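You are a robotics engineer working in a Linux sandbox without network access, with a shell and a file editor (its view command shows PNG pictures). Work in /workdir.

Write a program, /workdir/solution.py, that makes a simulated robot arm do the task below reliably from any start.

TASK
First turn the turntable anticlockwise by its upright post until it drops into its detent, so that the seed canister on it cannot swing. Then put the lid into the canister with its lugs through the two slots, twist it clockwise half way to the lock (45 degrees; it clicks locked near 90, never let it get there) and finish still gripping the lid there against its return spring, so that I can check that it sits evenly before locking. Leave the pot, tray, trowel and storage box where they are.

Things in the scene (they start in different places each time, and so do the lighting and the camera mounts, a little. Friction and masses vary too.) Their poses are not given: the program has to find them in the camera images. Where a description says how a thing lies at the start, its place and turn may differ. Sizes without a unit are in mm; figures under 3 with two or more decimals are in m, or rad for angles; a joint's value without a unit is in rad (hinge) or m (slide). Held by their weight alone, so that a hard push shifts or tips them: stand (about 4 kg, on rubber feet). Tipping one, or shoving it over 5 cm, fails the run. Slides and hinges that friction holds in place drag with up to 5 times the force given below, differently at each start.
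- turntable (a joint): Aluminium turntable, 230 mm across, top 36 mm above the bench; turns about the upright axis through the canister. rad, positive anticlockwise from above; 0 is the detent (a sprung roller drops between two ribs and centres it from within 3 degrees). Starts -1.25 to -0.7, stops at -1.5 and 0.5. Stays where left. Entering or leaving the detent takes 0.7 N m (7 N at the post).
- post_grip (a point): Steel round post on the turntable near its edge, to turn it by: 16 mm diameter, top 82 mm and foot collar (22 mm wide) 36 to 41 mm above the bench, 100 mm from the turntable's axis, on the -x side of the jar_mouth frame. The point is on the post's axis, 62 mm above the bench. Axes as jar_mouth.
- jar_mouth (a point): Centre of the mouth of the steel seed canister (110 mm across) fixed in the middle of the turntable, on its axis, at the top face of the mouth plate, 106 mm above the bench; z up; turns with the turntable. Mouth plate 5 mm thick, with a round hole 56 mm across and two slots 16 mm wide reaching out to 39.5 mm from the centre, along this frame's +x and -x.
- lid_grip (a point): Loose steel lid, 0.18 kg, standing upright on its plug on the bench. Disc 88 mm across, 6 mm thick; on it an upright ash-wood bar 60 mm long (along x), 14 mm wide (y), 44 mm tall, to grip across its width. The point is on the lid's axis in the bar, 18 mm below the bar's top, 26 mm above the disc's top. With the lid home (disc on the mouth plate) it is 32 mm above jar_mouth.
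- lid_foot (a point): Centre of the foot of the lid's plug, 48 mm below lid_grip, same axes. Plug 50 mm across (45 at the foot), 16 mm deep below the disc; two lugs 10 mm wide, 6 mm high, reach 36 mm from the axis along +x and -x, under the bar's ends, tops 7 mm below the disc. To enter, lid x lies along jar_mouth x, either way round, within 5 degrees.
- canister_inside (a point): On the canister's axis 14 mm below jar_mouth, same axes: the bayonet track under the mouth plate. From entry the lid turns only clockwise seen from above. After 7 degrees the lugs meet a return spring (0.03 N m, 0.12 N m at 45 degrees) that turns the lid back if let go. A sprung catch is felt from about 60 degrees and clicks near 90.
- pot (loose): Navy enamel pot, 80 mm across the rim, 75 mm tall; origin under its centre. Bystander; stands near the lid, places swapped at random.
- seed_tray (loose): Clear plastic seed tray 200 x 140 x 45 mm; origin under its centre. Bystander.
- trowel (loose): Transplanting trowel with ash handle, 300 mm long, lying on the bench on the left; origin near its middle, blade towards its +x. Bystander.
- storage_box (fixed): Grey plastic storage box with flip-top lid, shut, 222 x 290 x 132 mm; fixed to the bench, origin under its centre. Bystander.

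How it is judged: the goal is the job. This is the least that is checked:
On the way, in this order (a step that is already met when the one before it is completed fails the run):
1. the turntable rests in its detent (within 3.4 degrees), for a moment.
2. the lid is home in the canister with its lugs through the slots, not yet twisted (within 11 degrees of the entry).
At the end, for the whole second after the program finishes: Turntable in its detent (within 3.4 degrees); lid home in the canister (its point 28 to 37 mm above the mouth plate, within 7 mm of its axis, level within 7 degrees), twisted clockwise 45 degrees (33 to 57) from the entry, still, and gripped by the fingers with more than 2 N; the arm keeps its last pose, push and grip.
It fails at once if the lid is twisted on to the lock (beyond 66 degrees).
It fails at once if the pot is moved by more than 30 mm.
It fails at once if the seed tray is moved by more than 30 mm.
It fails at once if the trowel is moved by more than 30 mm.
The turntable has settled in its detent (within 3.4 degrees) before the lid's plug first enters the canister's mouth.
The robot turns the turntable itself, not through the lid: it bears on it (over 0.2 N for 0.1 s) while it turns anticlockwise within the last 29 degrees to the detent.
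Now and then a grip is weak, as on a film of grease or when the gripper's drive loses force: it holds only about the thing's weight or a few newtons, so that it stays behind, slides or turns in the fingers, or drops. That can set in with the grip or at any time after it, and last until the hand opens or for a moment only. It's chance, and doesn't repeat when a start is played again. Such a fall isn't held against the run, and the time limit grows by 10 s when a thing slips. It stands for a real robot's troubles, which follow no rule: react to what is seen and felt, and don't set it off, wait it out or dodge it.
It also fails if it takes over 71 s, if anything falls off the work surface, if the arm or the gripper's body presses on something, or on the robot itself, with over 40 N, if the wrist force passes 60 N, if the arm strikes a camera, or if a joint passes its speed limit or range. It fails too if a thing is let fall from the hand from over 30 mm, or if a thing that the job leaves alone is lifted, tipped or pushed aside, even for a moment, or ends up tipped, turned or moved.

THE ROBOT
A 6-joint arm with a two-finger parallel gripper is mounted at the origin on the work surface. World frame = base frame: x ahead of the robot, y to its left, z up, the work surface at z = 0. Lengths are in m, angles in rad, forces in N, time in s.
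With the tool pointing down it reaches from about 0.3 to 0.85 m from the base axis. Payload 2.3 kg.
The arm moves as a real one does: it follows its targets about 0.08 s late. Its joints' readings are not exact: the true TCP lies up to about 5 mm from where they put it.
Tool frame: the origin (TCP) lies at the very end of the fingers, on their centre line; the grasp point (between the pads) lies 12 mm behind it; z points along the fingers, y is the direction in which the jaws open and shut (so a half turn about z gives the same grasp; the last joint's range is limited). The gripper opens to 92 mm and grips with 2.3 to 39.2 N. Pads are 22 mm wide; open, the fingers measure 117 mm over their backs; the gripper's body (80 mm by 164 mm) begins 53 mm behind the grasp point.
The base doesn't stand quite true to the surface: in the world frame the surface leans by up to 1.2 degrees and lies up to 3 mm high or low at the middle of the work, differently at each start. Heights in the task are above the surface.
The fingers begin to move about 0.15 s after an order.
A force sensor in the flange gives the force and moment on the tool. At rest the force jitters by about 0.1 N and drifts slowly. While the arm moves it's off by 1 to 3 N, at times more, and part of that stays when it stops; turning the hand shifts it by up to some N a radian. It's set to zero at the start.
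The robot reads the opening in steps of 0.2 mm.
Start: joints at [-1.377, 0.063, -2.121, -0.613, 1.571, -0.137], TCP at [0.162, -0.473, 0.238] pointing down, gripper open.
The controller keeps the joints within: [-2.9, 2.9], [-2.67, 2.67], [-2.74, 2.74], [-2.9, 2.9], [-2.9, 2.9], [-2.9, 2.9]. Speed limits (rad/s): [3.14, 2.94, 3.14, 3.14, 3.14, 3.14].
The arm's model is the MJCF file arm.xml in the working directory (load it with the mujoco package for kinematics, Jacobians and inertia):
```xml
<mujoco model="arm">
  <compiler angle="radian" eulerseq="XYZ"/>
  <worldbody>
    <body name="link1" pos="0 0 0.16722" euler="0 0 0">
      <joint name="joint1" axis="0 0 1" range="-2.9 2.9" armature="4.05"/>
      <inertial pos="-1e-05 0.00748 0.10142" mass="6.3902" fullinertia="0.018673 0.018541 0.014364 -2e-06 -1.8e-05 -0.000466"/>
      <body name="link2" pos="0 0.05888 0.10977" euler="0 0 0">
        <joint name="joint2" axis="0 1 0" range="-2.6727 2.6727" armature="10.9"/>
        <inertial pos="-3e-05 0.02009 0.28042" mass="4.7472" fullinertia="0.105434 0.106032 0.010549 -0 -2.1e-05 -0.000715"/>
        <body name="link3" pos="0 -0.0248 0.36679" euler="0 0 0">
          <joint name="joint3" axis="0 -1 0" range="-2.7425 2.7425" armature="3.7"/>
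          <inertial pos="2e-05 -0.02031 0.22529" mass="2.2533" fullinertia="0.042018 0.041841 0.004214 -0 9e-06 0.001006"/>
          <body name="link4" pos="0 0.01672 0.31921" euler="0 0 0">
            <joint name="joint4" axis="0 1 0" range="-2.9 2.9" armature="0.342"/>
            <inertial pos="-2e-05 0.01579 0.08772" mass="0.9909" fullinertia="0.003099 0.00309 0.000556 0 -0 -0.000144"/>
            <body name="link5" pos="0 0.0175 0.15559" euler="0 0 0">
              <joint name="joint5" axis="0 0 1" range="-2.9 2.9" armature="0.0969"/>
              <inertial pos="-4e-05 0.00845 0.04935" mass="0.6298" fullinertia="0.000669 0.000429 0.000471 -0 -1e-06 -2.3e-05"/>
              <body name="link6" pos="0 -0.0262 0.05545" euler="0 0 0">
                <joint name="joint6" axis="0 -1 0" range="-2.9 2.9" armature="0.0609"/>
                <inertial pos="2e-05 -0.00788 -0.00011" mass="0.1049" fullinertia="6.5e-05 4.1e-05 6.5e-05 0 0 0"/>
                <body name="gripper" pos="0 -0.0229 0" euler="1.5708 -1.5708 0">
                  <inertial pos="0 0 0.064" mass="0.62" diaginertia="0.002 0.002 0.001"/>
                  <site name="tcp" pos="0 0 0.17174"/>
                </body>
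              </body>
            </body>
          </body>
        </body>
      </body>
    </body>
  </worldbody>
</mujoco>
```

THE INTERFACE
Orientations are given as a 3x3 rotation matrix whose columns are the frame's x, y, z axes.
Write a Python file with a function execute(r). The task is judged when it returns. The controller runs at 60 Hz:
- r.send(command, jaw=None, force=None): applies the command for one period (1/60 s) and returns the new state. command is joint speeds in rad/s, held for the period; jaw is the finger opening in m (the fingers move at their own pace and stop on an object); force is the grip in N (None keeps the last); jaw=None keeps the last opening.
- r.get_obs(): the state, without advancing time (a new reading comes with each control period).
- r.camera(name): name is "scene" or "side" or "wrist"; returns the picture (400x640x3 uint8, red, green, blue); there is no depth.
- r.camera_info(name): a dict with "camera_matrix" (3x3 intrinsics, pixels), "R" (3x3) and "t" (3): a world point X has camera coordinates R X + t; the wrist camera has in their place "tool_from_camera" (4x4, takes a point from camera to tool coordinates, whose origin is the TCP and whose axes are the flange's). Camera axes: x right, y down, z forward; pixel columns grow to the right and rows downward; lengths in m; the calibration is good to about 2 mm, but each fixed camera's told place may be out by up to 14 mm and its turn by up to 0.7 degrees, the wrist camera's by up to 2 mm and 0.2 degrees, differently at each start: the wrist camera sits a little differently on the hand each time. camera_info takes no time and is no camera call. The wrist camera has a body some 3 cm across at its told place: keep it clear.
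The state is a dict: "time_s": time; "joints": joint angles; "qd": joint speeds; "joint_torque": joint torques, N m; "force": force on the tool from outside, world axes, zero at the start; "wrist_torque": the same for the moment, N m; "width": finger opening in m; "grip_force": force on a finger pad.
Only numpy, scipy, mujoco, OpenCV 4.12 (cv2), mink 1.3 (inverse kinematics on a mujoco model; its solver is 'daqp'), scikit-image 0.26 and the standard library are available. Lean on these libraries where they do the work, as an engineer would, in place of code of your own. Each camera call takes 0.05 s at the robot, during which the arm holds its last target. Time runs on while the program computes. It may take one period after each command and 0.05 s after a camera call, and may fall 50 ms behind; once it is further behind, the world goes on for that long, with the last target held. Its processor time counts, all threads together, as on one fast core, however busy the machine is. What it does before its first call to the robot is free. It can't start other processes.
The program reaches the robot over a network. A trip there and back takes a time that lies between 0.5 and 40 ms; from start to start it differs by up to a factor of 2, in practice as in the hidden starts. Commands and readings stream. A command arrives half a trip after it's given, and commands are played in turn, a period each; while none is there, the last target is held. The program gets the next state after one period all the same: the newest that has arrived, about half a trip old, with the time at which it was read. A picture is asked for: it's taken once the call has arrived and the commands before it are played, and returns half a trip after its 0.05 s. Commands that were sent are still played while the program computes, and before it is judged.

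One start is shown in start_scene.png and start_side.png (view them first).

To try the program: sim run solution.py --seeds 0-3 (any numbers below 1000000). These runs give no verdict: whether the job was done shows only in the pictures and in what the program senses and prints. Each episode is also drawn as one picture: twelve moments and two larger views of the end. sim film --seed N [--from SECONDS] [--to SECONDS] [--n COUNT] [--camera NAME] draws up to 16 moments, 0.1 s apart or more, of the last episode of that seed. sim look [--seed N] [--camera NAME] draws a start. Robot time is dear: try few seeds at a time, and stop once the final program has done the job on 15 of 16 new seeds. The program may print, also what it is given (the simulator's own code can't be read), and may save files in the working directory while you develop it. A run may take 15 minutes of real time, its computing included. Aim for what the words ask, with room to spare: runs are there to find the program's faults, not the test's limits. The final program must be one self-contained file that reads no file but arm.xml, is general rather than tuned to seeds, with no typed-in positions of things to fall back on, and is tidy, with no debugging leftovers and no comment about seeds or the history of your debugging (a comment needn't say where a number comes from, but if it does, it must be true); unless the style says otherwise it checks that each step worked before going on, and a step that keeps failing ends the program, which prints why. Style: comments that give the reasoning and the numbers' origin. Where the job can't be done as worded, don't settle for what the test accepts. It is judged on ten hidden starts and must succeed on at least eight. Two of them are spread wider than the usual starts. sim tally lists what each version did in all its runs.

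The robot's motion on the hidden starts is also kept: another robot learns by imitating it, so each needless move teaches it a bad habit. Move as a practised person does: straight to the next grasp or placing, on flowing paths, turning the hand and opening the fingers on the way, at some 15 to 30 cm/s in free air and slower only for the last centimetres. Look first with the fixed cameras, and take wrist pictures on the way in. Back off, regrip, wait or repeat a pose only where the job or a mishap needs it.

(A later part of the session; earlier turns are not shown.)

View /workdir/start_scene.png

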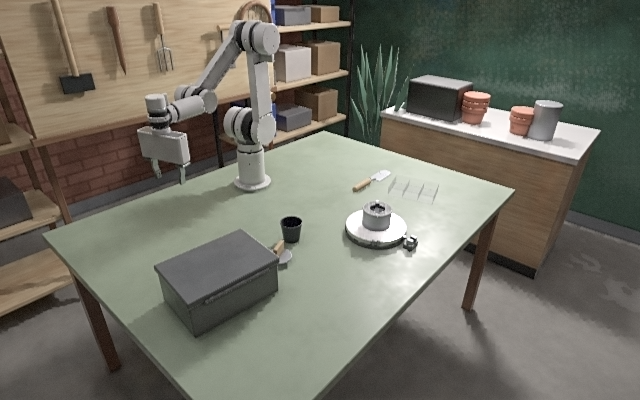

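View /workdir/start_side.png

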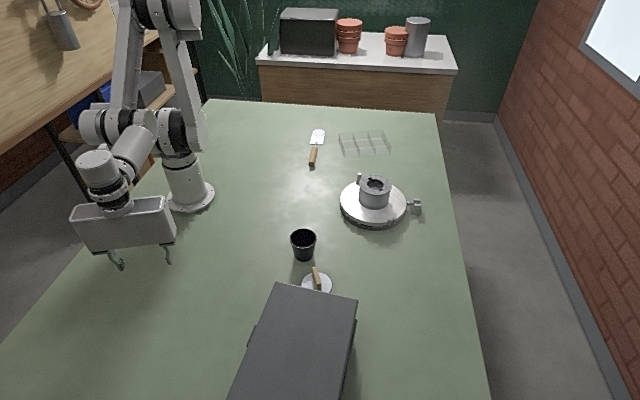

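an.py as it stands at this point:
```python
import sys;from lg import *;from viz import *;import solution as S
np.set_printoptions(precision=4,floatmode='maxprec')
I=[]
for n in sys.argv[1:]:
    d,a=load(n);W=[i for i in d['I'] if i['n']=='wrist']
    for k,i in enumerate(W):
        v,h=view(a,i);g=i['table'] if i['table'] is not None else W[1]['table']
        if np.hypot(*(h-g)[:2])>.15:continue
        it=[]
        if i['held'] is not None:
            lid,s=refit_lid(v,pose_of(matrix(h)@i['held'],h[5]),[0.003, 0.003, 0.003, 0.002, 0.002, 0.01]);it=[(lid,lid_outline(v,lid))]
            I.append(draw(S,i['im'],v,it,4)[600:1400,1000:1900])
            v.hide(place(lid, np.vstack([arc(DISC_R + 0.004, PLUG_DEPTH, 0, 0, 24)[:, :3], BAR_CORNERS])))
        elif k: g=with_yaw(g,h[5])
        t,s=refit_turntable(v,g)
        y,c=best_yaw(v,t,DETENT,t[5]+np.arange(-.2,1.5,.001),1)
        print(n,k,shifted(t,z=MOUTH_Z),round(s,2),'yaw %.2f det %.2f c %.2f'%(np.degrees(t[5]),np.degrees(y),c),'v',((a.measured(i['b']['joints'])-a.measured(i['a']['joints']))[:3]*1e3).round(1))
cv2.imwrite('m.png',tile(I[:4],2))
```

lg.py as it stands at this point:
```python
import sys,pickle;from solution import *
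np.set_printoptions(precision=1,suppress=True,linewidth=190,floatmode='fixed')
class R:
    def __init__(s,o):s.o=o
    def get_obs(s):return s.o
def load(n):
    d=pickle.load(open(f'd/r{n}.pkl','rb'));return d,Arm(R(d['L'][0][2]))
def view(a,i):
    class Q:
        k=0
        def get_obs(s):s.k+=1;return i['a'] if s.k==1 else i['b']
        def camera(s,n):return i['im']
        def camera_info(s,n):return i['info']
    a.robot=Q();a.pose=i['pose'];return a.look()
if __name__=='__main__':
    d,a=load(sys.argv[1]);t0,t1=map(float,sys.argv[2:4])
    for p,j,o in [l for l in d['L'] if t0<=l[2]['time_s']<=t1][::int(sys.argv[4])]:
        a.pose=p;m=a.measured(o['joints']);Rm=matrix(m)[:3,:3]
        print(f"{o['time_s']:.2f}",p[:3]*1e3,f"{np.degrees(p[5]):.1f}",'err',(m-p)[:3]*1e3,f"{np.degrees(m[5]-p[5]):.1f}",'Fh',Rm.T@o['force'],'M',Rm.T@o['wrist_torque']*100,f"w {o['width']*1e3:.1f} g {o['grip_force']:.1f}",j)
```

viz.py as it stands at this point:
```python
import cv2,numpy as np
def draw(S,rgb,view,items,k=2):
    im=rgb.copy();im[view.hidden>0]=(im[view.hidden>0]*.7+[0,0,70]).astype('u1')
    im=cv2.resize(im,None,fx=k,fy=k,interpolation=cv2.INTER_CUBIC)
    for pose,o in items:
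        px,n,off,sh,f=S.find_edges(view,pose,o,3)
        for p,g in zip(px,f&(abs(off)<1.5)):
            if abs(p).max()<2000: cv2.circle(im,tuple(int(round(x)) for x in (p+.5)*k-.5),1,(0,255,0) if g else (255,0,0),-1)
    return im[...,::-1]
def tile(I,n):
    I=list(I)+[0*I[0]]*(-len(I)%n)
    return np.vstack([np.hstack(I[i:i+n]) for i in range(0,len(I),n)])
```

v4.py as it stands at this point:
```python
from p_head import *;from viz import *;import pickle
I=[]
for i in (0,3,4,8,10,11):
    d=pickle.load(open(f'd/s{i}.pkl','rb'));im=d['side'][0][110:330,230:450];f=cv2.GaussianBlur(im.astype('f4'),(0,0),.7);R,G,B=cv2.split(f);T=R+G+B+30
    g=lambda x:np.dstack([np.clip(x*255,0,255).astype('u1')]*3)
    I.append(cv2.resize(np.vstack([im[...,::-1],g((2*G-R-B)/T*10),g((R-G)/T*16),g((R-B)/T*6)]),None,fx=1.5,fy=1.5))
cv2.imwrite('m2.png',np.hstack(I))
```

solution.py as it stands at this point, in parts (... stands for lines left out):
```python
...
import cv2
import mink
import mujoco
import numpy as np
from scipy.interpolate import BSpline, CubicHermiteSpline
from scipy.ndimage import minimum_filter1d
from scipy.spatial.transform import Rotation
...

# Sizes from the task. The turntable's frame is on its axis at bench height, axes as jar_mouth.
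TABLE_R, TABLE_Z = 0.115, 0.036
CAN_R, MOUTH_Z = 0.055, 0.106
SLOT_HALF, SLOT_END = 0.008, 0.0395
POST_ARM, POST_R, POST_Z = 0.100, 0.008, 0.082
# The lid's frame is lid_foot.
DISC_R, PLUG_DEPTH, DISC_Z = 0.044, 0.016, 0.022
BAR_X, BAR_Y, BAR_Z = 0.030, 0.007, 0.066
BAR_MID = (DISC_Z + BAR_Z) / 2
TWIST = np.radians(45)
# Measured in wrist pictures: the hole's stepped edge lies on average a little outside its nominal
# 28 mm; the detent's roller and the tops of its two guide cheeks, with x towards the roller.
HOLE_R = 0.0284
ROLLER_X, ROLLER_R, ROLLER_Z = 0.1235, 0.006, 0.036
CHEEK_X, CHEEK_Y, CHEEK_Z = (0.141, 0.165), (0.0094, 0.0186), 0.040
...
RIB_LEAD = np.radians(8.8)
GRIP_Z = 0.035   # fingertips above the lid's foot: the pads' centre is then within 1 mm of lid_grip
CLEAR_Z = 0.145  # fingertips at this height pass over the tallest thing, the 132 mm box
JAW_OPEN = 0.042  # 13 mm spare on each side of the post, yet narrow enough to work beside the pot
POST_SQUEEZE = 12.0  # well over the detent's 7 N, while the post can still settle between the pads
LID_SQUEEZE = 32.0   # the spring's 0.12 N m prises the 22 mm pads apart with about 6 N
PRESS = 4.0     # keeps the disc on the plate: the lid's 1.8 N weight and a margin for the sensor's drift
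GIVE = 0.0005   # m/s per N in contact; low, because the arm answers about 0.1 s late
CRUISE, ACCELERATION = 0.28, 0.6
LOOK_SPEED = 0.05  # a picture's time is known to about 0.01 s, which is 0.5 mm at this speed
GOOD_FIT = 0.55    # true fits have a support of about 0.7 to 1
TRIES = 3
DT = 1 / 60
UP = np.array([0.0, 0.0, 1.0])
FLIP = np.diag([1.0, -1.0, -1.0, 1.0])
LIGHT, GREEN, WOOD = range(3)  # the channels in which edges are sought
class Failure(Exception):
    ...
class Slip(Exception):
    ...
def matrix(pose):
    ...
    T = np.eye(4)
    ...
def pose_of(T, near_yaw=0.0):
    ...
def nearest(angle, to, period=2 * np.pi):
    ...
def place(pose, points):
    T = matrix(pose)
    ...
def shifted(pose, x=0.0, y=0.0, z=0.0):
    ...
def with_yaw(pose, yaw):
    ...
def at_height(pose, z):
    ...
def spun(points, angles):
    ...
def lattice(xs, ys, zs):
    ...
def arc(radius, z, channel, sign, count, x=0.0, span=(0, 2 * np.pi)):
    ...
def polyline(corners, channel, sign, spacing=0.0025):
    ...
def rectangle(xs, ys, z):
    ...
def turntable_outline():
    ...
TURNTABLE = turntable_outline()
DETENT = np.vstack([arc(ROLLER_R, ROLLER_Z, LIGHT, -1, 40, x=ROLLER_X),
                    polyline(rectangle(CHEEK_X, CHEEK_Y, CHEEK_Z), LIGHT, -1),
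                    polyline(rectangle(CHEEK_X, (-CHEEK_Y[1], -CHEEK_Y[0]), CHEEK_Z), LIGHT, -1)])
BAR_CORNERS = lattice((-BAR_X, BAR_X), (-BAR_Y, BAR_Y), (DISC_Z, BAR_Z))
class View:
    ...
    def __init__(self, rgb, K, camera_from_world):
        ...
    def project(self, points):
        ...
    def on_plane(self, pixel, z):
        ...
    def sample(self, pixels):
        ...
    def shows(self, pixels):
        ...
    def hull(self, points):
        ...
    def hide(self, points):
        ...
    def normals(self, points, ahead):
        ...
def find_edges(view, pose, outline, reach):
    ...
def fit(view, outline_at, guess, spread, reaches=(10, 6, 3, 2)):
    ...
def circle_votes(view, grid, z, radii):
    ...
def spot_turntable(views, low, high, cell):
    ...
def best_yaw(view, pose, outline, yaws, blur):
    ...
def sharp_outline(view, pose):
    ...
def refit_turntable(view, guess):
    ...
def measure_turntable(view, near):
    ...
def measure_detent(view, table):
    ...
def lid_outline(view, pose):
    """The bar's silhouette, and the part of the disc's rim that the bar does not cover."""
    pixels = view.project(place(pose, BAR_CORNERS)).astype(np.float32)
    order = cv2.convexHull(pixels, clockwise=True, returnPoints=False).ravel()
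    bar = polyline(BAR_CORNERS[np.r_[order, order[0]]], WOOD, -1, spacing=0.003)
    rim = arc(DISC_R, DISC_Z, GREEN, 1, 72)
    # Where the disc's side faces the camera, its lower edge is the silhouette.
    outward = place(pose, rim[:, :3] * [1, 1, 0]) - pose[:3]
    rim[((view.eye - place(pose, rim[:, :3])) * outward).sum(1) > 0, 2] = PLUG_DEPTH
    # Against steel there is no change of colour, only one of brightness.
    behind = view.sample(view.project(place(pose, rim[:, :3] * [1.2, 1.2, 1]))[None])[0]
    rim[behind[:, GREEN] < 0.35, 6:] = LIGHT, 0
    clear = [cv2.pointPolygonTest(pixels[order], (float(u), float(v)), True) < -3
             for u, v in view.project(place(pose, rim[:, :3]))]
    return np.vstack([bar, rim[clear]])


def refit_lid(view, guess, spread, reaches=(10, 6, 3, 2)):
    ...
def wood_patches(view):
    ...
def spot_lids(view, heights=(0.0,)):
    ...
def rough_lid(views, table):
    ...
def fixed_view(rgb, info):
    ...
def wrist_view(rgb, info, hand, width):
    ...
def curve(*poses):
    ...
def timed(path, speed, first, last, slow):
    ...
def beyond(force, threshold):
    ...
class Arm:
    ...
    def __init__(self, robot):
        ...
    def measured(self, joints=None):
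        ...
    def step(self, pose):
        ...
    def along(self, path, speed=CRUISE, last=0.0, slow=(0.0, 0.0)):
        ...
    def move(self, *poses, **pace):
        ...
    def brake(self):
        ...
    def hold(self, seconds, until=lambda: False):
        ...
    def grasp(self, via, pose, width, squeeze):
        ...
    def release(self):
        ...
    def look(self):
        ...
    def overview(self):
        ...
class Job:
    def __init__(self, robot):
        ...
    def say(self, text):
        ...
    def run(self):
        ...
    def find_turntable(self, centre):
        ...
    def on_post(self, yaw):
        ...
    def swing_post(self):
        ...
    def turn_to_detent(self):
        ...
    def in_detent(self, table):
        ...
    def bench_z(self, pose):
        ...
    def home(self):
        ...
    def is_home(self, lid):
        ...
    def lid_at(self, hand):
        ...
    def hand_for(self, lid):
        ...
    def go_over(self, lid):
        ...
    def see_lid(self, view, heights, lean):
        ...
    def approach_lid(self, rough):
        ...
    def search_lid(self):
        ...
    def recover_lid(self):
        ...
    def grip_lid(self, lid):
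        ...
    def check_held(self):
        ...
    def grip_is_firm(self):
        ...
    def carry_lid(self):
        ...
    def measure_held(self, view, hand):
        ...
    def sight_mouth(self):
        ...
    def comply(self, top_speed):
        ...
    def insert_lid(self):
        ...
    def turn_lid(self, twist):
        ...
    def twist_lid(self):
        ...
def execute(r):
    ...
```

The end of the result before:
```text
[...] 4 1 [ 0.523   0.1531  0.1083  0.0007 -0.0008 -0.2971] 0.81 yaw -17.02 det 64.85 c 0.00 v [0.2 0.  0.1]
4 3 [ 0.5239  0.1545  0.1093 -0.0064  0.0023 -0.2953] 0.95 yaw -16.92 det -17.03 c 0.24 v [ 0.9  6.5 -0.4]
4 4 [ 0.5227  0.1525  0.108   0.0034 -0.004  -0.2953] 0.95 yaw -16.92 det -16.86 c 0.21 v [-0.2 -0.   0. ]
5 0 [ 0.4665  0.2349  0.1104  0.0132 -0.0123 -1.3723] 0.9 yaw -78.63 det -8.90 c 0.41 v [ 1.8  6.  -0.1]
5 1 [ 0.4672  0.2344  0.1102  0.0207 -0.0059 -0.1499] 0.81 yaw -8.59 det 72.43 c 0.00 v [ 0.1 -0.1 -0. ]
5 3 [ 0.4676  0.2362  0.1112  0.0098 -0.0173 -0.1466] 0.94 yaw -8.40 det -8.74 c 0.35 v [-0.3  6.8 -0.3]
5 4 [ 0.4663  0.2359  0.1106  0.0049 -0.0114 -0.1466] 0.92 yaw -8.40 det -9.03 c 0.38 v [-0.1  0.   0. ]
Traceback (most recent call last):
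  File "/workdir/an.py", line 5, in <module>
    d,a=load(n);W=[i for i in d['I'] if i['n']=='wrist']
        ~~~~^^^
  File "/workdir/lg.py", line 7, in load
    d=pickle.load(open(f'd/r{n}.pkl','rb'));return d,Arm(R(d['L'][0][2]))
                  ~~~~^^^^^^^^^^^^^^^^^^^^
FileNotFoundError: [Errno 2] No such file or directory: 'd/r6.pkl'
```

```bash
cd /workdir; python3 an.py 7 8 9; python3 lg.py 9 11.3 13.4 4; python3 lg.py 8 14.6 16.8 5; ls d
```

View /workdir/pics/film_25_6.png

```text
7 0 [ 0.4992  0.1866  0.113   0.0184 -0.0212 -1.28  ] 0.98 yaw -73.34 det -11.17 c 0.24 v [ 2.3  5.8 -0.1]
7 1 [ 0.4986  0.186   0.1133  0.0221 -0.0194 -0.1955] 0.79 yaw -11.20 det 68.67 c 0.00 v [ 0.1 -0.3 -0.2]
7 3 [ 0.4989  0.1862  0.1152  0.0152 -0.0195 -0.1704] 0.92 yaw -9.76 det -11.02 c 0.28 v [-1.3  5.9 -0.1]
7 4 [ 0.4989  0.1858  0.1129  0.0234 -0.0218 -0.1704] 0.95 yaw -9.76 det -11.02 c 0.23 v [-0.1 -0.   0. ]
8 0 [ 0.528   0.1414  0.1078 -0.0047 -0.0061 -0.5855] 0.94 yaw -33.54 det 11.09 c 0.32 v [ 3.5  5.1 -0.2]
8 1 [ 0.5265  0.1401  0.1077  0.0006 -0.0054  0.1963] 0.8 yaw 11.25 det 90.95 c 0.00 v [ 0.  0. -0.]
8 3 [ 0.527   0.1416  0.1076 -0.007  -0.0035  0.1949] 0.94 yaw 11.17 det 97.06 c 0.01 v [ 2.1  5.9 -0.5]
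8 4 [ 0.5271  0.1408  0.1072  0.0021 -0.0057  0.1949] 0.94 yaw 11.17 det 11.28 c 0.26 v [-0.2  0.  -0. ]
9 0 [ 0.6584  0.0138  0.1054 -0.0126  0.0008 -0.664 ] 0.94 yaw -38.05 det 10.94 c 0.38 v [ 4.7  4.7 -0.2]
9 1 [ 0.6579  0.0125  0.1056 -0.008   0.0031  0.1946] 0.82 yaw 11.15 det 94.06 c 0.00 v [ 0.3 -0.   0. ]
9 3 [ 0.6583  0.0149  0.1049 -0.0118 -0.0003  0.1911] 0.94 yaw 10.95 det 11.12 c 0.03 v [ 1.8  6.8 -1.3]
9 4 [ 0.658   0.0127  0.105  -0.0117 -0.0055  0.1901] 0.92 yaw 10.89 det 10.83 c 0.28 v [ 1.3 -6.4 -0.6]
9 5 [ 0.6571  0.014   0.1054 -0.0162 -0.0019  0.1901] 0.94 yaw 10.89 det 10.78 c 0.36 v [-0.1  0.2 -0. ]
11.30 [633.2 -80.0 172.0] 9.5 err [ -4.4 -18.7   4.2] -4.1 Fh [-0.7  2.2 -2.4] M [ 3.3 -4.0 -1.9] w 13.9 g 31.9 0.0
11.37 [635.7 -70.8 171.4] 10.6 err [ -3.6 -15.7   4.0] -2.4 Fh [-0.8  1.6 -2.1] M [ 4.8 -3.9 -1.7] w 13.9 g 31.9 0.0
11.43 [637.5 -63.9 170.9] 11.1 err [ -2.6 -12.1   3.7] -1.2 Fh [-1.2  3.0 -2.2] M [ 4.7 -4.5 -2.4] w 13.9 g 31.9 0.0
11.50 [638.7 -59.4 170.6] 11.1 err [-1.5 -8.2  3.0] -0.4 Fh [-0.9  2.1 -1.9] M [ 5.5 -5.4 -2.4] w 13.9 g 31.9 0.0
11.65 [640.1 -54.8 170.6] 11.1 err [-0.8 -4.5  1.0] 0.1 Fh [-1.2  2.2 -2.4] M [ 2.0 -2.9 -1.8] w 13.9 g 31.9 0.0
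11.72 [642.3 -47.6 170.6] 11.0 err [ -2.8 -10.3   0.7] -0.0 Fh [-1.5  1.2 -2.9] M [-6.6  2.1 -2.4] w 13.9 g 31.9 0.0
11.78 [645.3 -38.0 170.4] 10.9 err [ -4.2 -14.9   1.0] -0.1 Fh [-1.6  1.9 -2.3] M [-6.2  1.8 -2.0] w 13.9 g 31.9 0.0
11.85 [649.0 -25.9 170.1] 10.8 err [ -5.0 -18.4   1.5] -0.0 Fh [-1.6  1.7 -1.6] M [-4.9  0.7 -0.1] w 13.9 g 31.9 0.0
11.92 [653.0 -12.7 169.4] 10.7 err [ -5.4 -20.1   2.1] 0.0 Fh [-1.3  1.8 -1.9] M [-4.3 -1.1 -2.0] w 13.9 g 31.9 0.0
11.98 [656.4  -1.7 168.4] 10.6 err [ -4.6 -17.6   2.6] 0.1 Fh [-0.4  2.5 -1.5] M [ 1.5 -3.0 -2.9] w 13.9 g 31.9 0.0
12.05 [659.0   6.7 167.2] 10.5 err [ -3.2 -13.1   2.9] 0.2 Fh [-0.9  2.3 -2.0] M [ 5.5 -5.0 -1.8] w 13.9 g 31.9 0.0
12.12 [660.8  12.5 165.7] 10.4 err [-1.8 -8.6  3.2] 0.2 Fh [-0.7  4.1 -3.0] M [ 5.8 -4.7 -1.7] w 13.9 g 31.9 0.0
12.18 [661.7  15.7 164.0] 10.4 err [-0.8 -4.5  3.0] 0.2 Fh [-0.7  3.3 -2.0] M [ 7.3 -4.6 -3.3] w 13.9 g 31.9 0.0
12.25 [662.0  16.7 162.1] 10.4 err [-0.4 -1.2  2.5] 0.2 Fh [-0.5  2.5 -2.9] M [ 6.2 -4.4 -2.3] w 13.9 g 31.9 0.0
12.32 [662.0  16.7 159.3] 10.4 err [0.1 0.3 3.5] 0.1 Fh [-0.9  3.1 -2.5] M [ 4.5 -2.3 -3.2] w 13.9 g 31.9 0.0
12.38 [662.0  16.7 155.6] 10.4 err [1.0 0.3 6.2] 0.0 Fh [-0.5  2.7 -1.7] M [ 1.0 -2.3 -2.4] w 13.9 g 31.9 0.0
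12.45 [662.0  16.7 152.9] 10.4 err [1.5 0.2 6.5] 0.0 Fh [-0.9  3.1 -1.6] M [ 0.2 -4.2 -3.0] w 13.9 g 31.9 0.0
12.52 [662.0  16.7 150.3] 10.4 err [0.8 0.3 5.1] 0.0 Fh [-0.6  2.3 -2.4] M [ 0.1 -1.3 -2.8] w 13.9 g 31.9 0.0
12.58 [662.0  16.6 147.8] 10.4 err [0.2 0.4 3.9] 0.0 Fh [-0.7  2.6 -2.1] M [ 1.3 -0.8 -2.1] w 13.9 g 31.9 0.0
12.65 [662.0  16.6 145.8] 10.4 err [0.2 0.3 3.1] 0.0 Fh [-0.9  2.5 -2.2] M [ 0.4 -3.1 -3.1] w 13.9 g 31.9 0.0
12.72 [662.0  16.6 143.8] 10.4 err [0.3 0.1 2.9] 0.0 Fh [-0.6  2.4 -2.3] M [ 1.9 -1.7 -2.9] w 13.9 g 31.9 0.0
12.78 [662.0  16.6 141.8] 10.4 err [0.5 0.0 3.2] 0.0 Fh [-1.0  2.3 -2.3] M [ 0.5 -2.9 -3.0] w 13.9 g 31.9 0.0
12.85 [662.0  16.6 139.8] 10.4 err [ 0.6 -0.0  3.6] -0.0 Fh [-1.0  2.4 -2.1] M [ 0.3 -3.3 -2.6] w 13.9 g 31.9 0.0
12.92 [662.0  16.6 137.8] 10.4 err [ 0.7 -0.1  3.7] -0.0 Fh [-0.8  2.2 -1.5] M [ 2.0 -2.0 -1.4] w 13.9 g 31.9 0.0
12.98 [662.0  16.6 135.8] 10.4 err [ 0.6 -0.1  3.7] -0.0 Fh [-1.1  2.6 -1.8] M [ 1.6 -1.9 -3.7] w 13.9 g 31.9 0.0
13.05 [662.0  16.6 133.9] 10.4 err [ 0.6 -0.1  3.4] -0.0 Fh [-1.3  2.6 -1.6] M [-3.4  4.3 -1.8] w 13.9 g 31.9 0.0
13.12 [662.0  16.6 134.2] 10.4 err [ 1.2 -0.4  2.1] -0.0 Fh [-12.2   2.2  14.7] M [  5.2 199.5   8.9] w 13.9 g 31.9 0.0
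13.18 [662.0  16.6 138.3] 10.4 err [ 1.7 -0.7 -2.1] -0.0 Fh [-13.8   2.5  16.6] M [ 10.2 239.1  10.7] w 13.9 g 31.9 0.0
13.25 [662.0  16.6 145.1] 10.4 err [ 1.0 -0.7 -8.4] -0.0 Fh [-0.4  1.2  0.3] M [-11.2 -23.0  -2.6] w 13.9 g 31.9 0.0
13.32 [662.0  16.6 154.5] 10.4 err [ -1.1  -0.3 -16.0] -0.0 Fh [-1.0  2.4 -3.2] M [ 2.0  0.1 -3.4] w 13.9 g 31.9 0.0
13.38 [662.0  16.6 163.6] 10.4 err [ -2.0  -0.2 -18.6] -0.0 Fh [-1.2  2.6 -3.8] M [ 1.8 -1.1 -3.7] w 13.9 g 31.9 0.0
14.60 [531.6 141.9 133.8] 8.4 err [0.1 0.0 1.6] -0.0 Fh [ 5.6  0.2 -1.3] M [ 3.7 -4.4 -5.8] w 13.9 g 31.9 0.0
14.68 [531.6 141.9 132.8] 8.4 err [0.1 0.0 1.2] -0.0 Fh [ 5.2  0.0 -1.4] M [ 4.5 -3.9 -5.5] w 13.9 g 31.9 0.0
14.77 [531.6 141.9 132.0] 8.4 err [0.2 0.0 1.3] -0.0 Fh [ 5.4 -0.1 -1.7] M [ 2.7  2.3 -4.8] w 13.9 g 31.9 0.0
14.85 [531.6 141.9 131.2] 8.4 err [0.3 0.0 1.5] -0.0 Fh [ 4.5 -0.1 -1.7] M [ 0.1 12.0 -4.6] w 13.9 g 31.9 0.0
14.93 [531.6 141.9 130.3] 8.4 err [0.3 0.0 1.6] -0.0 Fh [ 4.4 -0.1 -1.5] M [ 1.1 15.6 -4.0] w 13.9 g 31.9 0.0
15.02 [531.6 141.9 129.5] 8.4 err [0.2 0.0 1.5] -0.0 Fh [ 4.3 -0.4 -1.2] M [-0.1 17.0 -4.8] w 13.9 g 31.9 0.0
15.10 [531.6 141.9 128.7] 8.4 err [0.2 0.0 1.4] -0.0 Fh [ 4.4 -0.4 -1.2] M [-0.9 19.7 -4.7] w 13.9 g 31.9 0.0
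15.18 [531.6 141.9 127.8] 8.4 err [0.3 0.0 1.5] -0.0 Fh [ 1.9 -1.1  2.9] M [-5.2 59.2 -2.2] w 13.9 g 31.9 0.0
15.27 [531.4 141.9 128.0] 7.4 err [0.8 0.1 1.1] 1.0 Fh [-5.5 -1.5 11.0] M [-11.8 194.6   3.4] w 13.9 g 32.0 0.0
15.35 [531.1 141.8 128.4] 4.5 err [1.1 0.3 0.7] 3.0 Fh [-6.3  0.2 11.8] M [ 18.9 204.8  11.7] w 13.9 g 32.0 0.0
15.43 [530.8 141.7 128.6] 0.9 err [ 1.4 -0.1  0.6] 4.1 Fh [ 3.4 -4.3  1.7] M [-95.0  16.0  16.3] w 13.9 g 32.0 0.0
15.52 [530.8 141.6 128.5] -2.6 err [ 0.9 -0.1  0.5] 4.2 Fh [ 4.6 -1.1 -1.7] M [-24.3 -38.7   6.2] w 13.9 g 32.0 0.0
15.60 [530.8 141.6 128.3] -6.2 err [ 0.8 -0.2  0.5] 4.3 Fh [ 3.9 -1.4 -2.4] M [-22.9 -39.4  10.6] w 13.9 g 32.0 0.0
15.68 [530.8 141.6 128.1] -9.8 err [ 0.8 -0.2  0.7] 4.3 Fh [ 4.1 -1.0 -2.0] M [-28.3 -37.4  11.5] w 13.9 g 32.0 0.0
15.77 [530.7 141.6 127.9] -13.4 err [ 0.9 -0.3  0.8] 4.3 Fh [ 2.8 -3.0 -1.6] M [-40.4  -7.4  13.9] w 13.9 g 32.0 0.0
15.85 [530.7 141.5 127.8] -16.9 err [ 1.0 -0.3  0.9] 4.3 Fh [ 2.8 -3.5  0.4] M [-48.1 -11.3  15.0] w 13.9 g 32.0 0.0
15.93 [530.5 141.4 127.8] -20.5 err [ 1.1 -0.1  0.9] 4.3 Fh [-0.3 -3.1  4.9] M [-55.2  34.2  19.2] w 13.9 g 32.0 0.0
16.02 [530.4 141.3 127.9] -24.1 err [ 1.3 -0.1  0.8] 4.3 Fh [ 2.5 -2.4  3.5] M [-49.1 -16.5  16.1] w 13.9 g 32.0 0.0
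16.10 [530.3 141.2 127.9] -27.7 err [ 1.3 -0.3  0.8] 4.3 Fh [ 2.0 -2.1  2.5] M [-47.8 -33.2  16.7] w 13.9 g 32.0 0.0
16.18 [530.2 141.1 127.9] -31.2 err [ 1.3 -0.4  0.8] 4.3 Fh [ 3.0 -1.7  2.4] M [-45.7 -43.0  15.9] w 13.9 g 32.0 0.0
16.27 [530.1 141.0 127.9] -34.6 err [ 1.3 -0.4  0.8] 4.1 Fh [ 2.6 -2.2  3.3] M [-54.0 -37.9  18.4] w 13.9 g 32.0 0.0
16.35 [530.0 140.9 127.9] -36.4 err [ 1.3 -0.4  0.7] 2.5 Fh [ 2.7 -1.9  3.2] M [-56.2 -41.7  17.9] w 13.9 g 32.0 0.0
16.43 [529.9 140.8 127.9] -36.6 err [ 1.3 -0.5  0.7] 0.7 Fh [ 2.3 -2.9  3.4] M [-67.5 -40.1  19.6] w 13.9 g 32.0 0.0
16.52 [529.8 140.6 127.9] -36.6 err [ 1.2 -0.5  0.7] 0.2 Fh [ 3.9 -2.9  2.8] M [-69.3 -75.1  19.0] w 13.9 g 32.0 0.0
16.60 [529.7 140.5 127.9] -36.6 err [ 1.1 -0.4  0.7] 0.0 Fh [ 4.7 -2.4  2.2] M [-63.5 -89.8  13.2] w 13.9 g 32.0 0.0
r0.pkl
r1.pkl
r2.pkl
r3.pkl
r4.pkl
r5.pkl
r7.pkl
r8.pkl
r9.pkl
s0.pkl
s1.pkl
s10.pkl
s11.pkl
s2.pkl
s3.pkl
s4.pkl
s5.pkl
s6.pkl
s7.pkl
s8.pkl
s9.pkl
w_0.485_0.210.pkl
w_0.510_0.065.pkl
w_0.570_0.040.pkl
```

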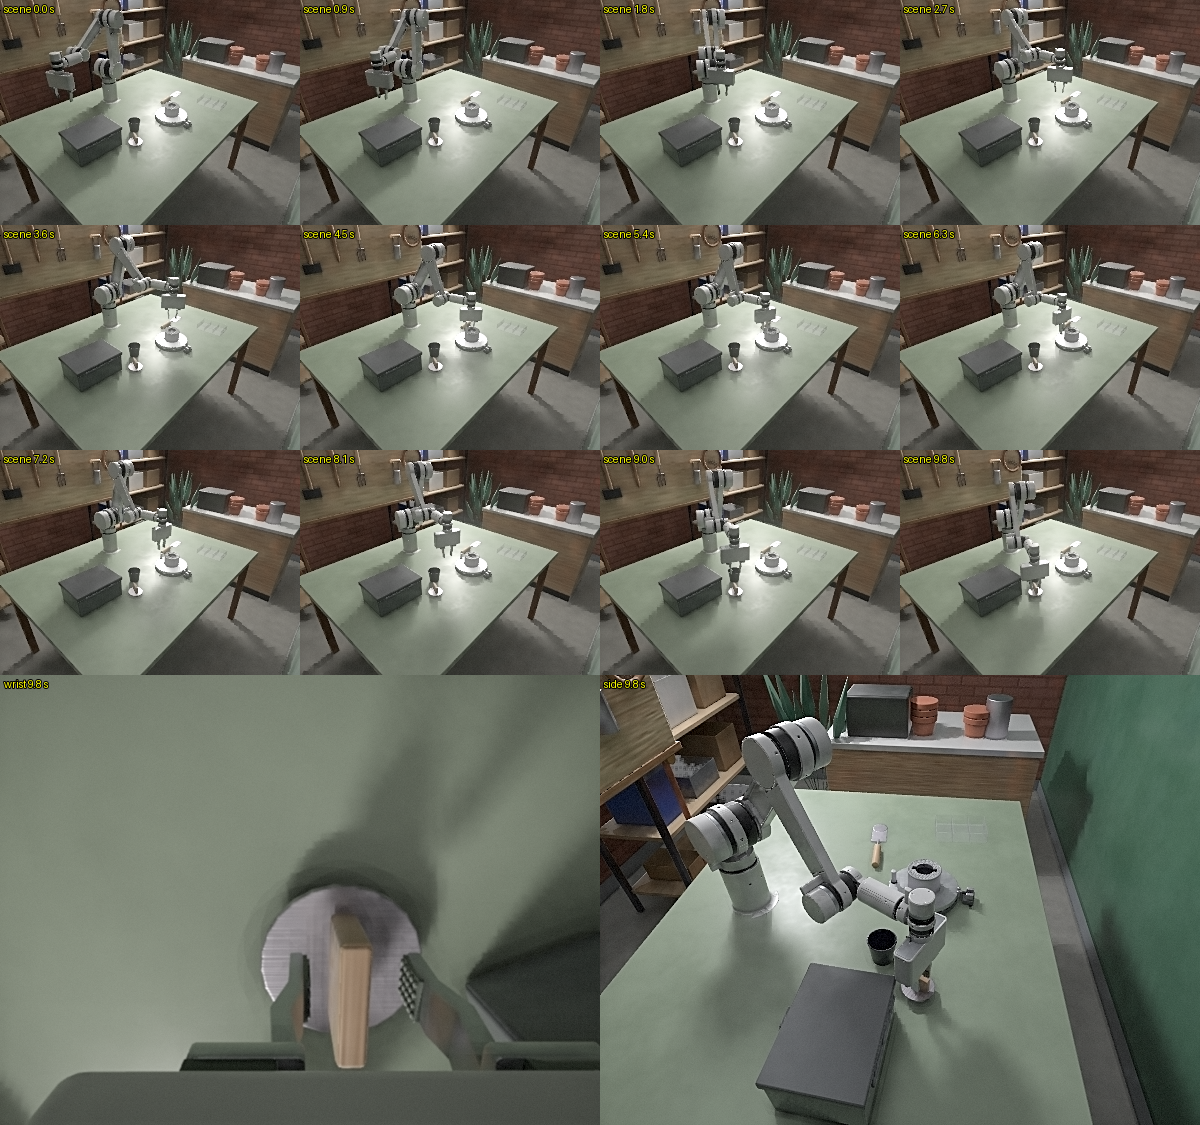

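```bash
cd /workdir; cat > v6.py <<'E'
from lg import *;from viz import *;import solution as S
np.set_printoptions(precision=1)
src=open('solution.py').read()
D={n:load(n) for n in (0,1,2,3,4,5,7,8,9)}
for name,zs,R,bx,by in [('cur','PLUG_DEPTH',.044,.03,.007),('top','DISC_Z',.044,.03,.007),('top','DISC_Z',.0437,.03,.007),('mid','.019',.0435,.03,.007),('top','DISC_Z',.0434,.03,.007)]:
    M={};exec(src.replace('> 0, 2] = PLUG_DEPTH','> 0, 2] = '+zs).replace('rim = arc(DISC_R,',f'rim = arc({R},'),M);out=[]
    for n,(d,a) in D.items():
        W=[i for i in d['I'] if i['n']=='wrist'];k=[i['held'] is not None for i in W].index(True)
        v,h=view(a,W[k-1]);t=W[k]['table'];j=Job.__new__(Job);j.table=W[1]['table'];z=j.bench_z(h)
        p=spot_lids(v,[z])[0][1];l,s=M['refit_lid'](v,np.r_[p[:3],t[3:5],p[5]],[.02,.02,.0055,.01,.01,.3])
        v,h=view(a,W[k]);l2,s2=M['refit_lid'](v,pose_of(matrix(h)@W[k]['held'],h[5]),[0.003, 0.003, 0.003, 0.002, 0.002, 0.01])
        H=np.linalg.inv(matrix(h))@matrix(l2)
        v,h=view(a,W[-1]);l3,s3=M['refit_lid'](v,pose_of(matrix(h)@H,h[5]),[0.003, 0.003, 0.003, 0.002, 0.002, 0.01])
        out.append(np.r_[l[2]-z,H[:3,3],(matrix(h)@H)[2,3]-t[2]-.09,l3[2]-t[2]-.09,s/10,s2/10,s3/10]*1e3)
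    print(name,R,np.mean(out,0),np.std(out,0))
I=[]
for i in (0,2,6,8):
    d=pickle.load(open(f'd/s{i}.pkl','rb'));v=fixed_view(*d['side'])
    X,Y=np.meshgrid(np.arange(.2,.7,.001),np.arange(-.2,-.8,-.001));I.append(cv2.remap(d['side'][0],v.project(np.dstack([X,Y,0*X+.132])).astype('f4'),None,cv2.INTER_CUBIC)[...,::-1])
for i in (0,2,6,8):
    d=pickle.load(open(f'd/s{i}.pkl','rb'));I.append(cv2.resize(d['scene'][0][170:386,130:310],(500,600),interpolation=cv2.INTER_CUBIC)[...,::-1])
cv2.imwrite('m.png',tile(I,4))
E
python3 v6.py
```

View /workdir/m.png

```text
cur 0.044 [ -1.9  -2.5   0.8 -37.3  -2.7  -1.6  91.5  81.0  87.3] [0.9 0.8 0.8 0.9 1.0 1.3 7.1 3.6 6.1]
top 0.044 [ -1.4  -2.0   0.9 -37.1  -2.4  -1.5  91.1  84.8  91.4] [1.0 0.8 0.8 0.7 1.0 1.4 7.0 6.7 6.0]
top 0.0437 [  0.3  -1.4   1.1 -36.0  -1.3  -0.4  89.8  83.6  92.3] [1.0 0.8 0.8 0.7 1.0 1.4 7.1 9.2 7.2]
mid 0.0435 [  1.2  -1.5   1.1 -35.4  -0.7   0.2  88.7  83.7  91.7] [0.9 0.8 0.8 0.8 1.0 1.0 7.0 8.2 9.5]
top 0.0434 [  2.0  -0.9   1.2 -35.0  -0.3   0.4  88.8  83.3  92.5] [0.9 0.7 0.7 0.8 0.9 0.9 6.7 7.6 4.3]
```

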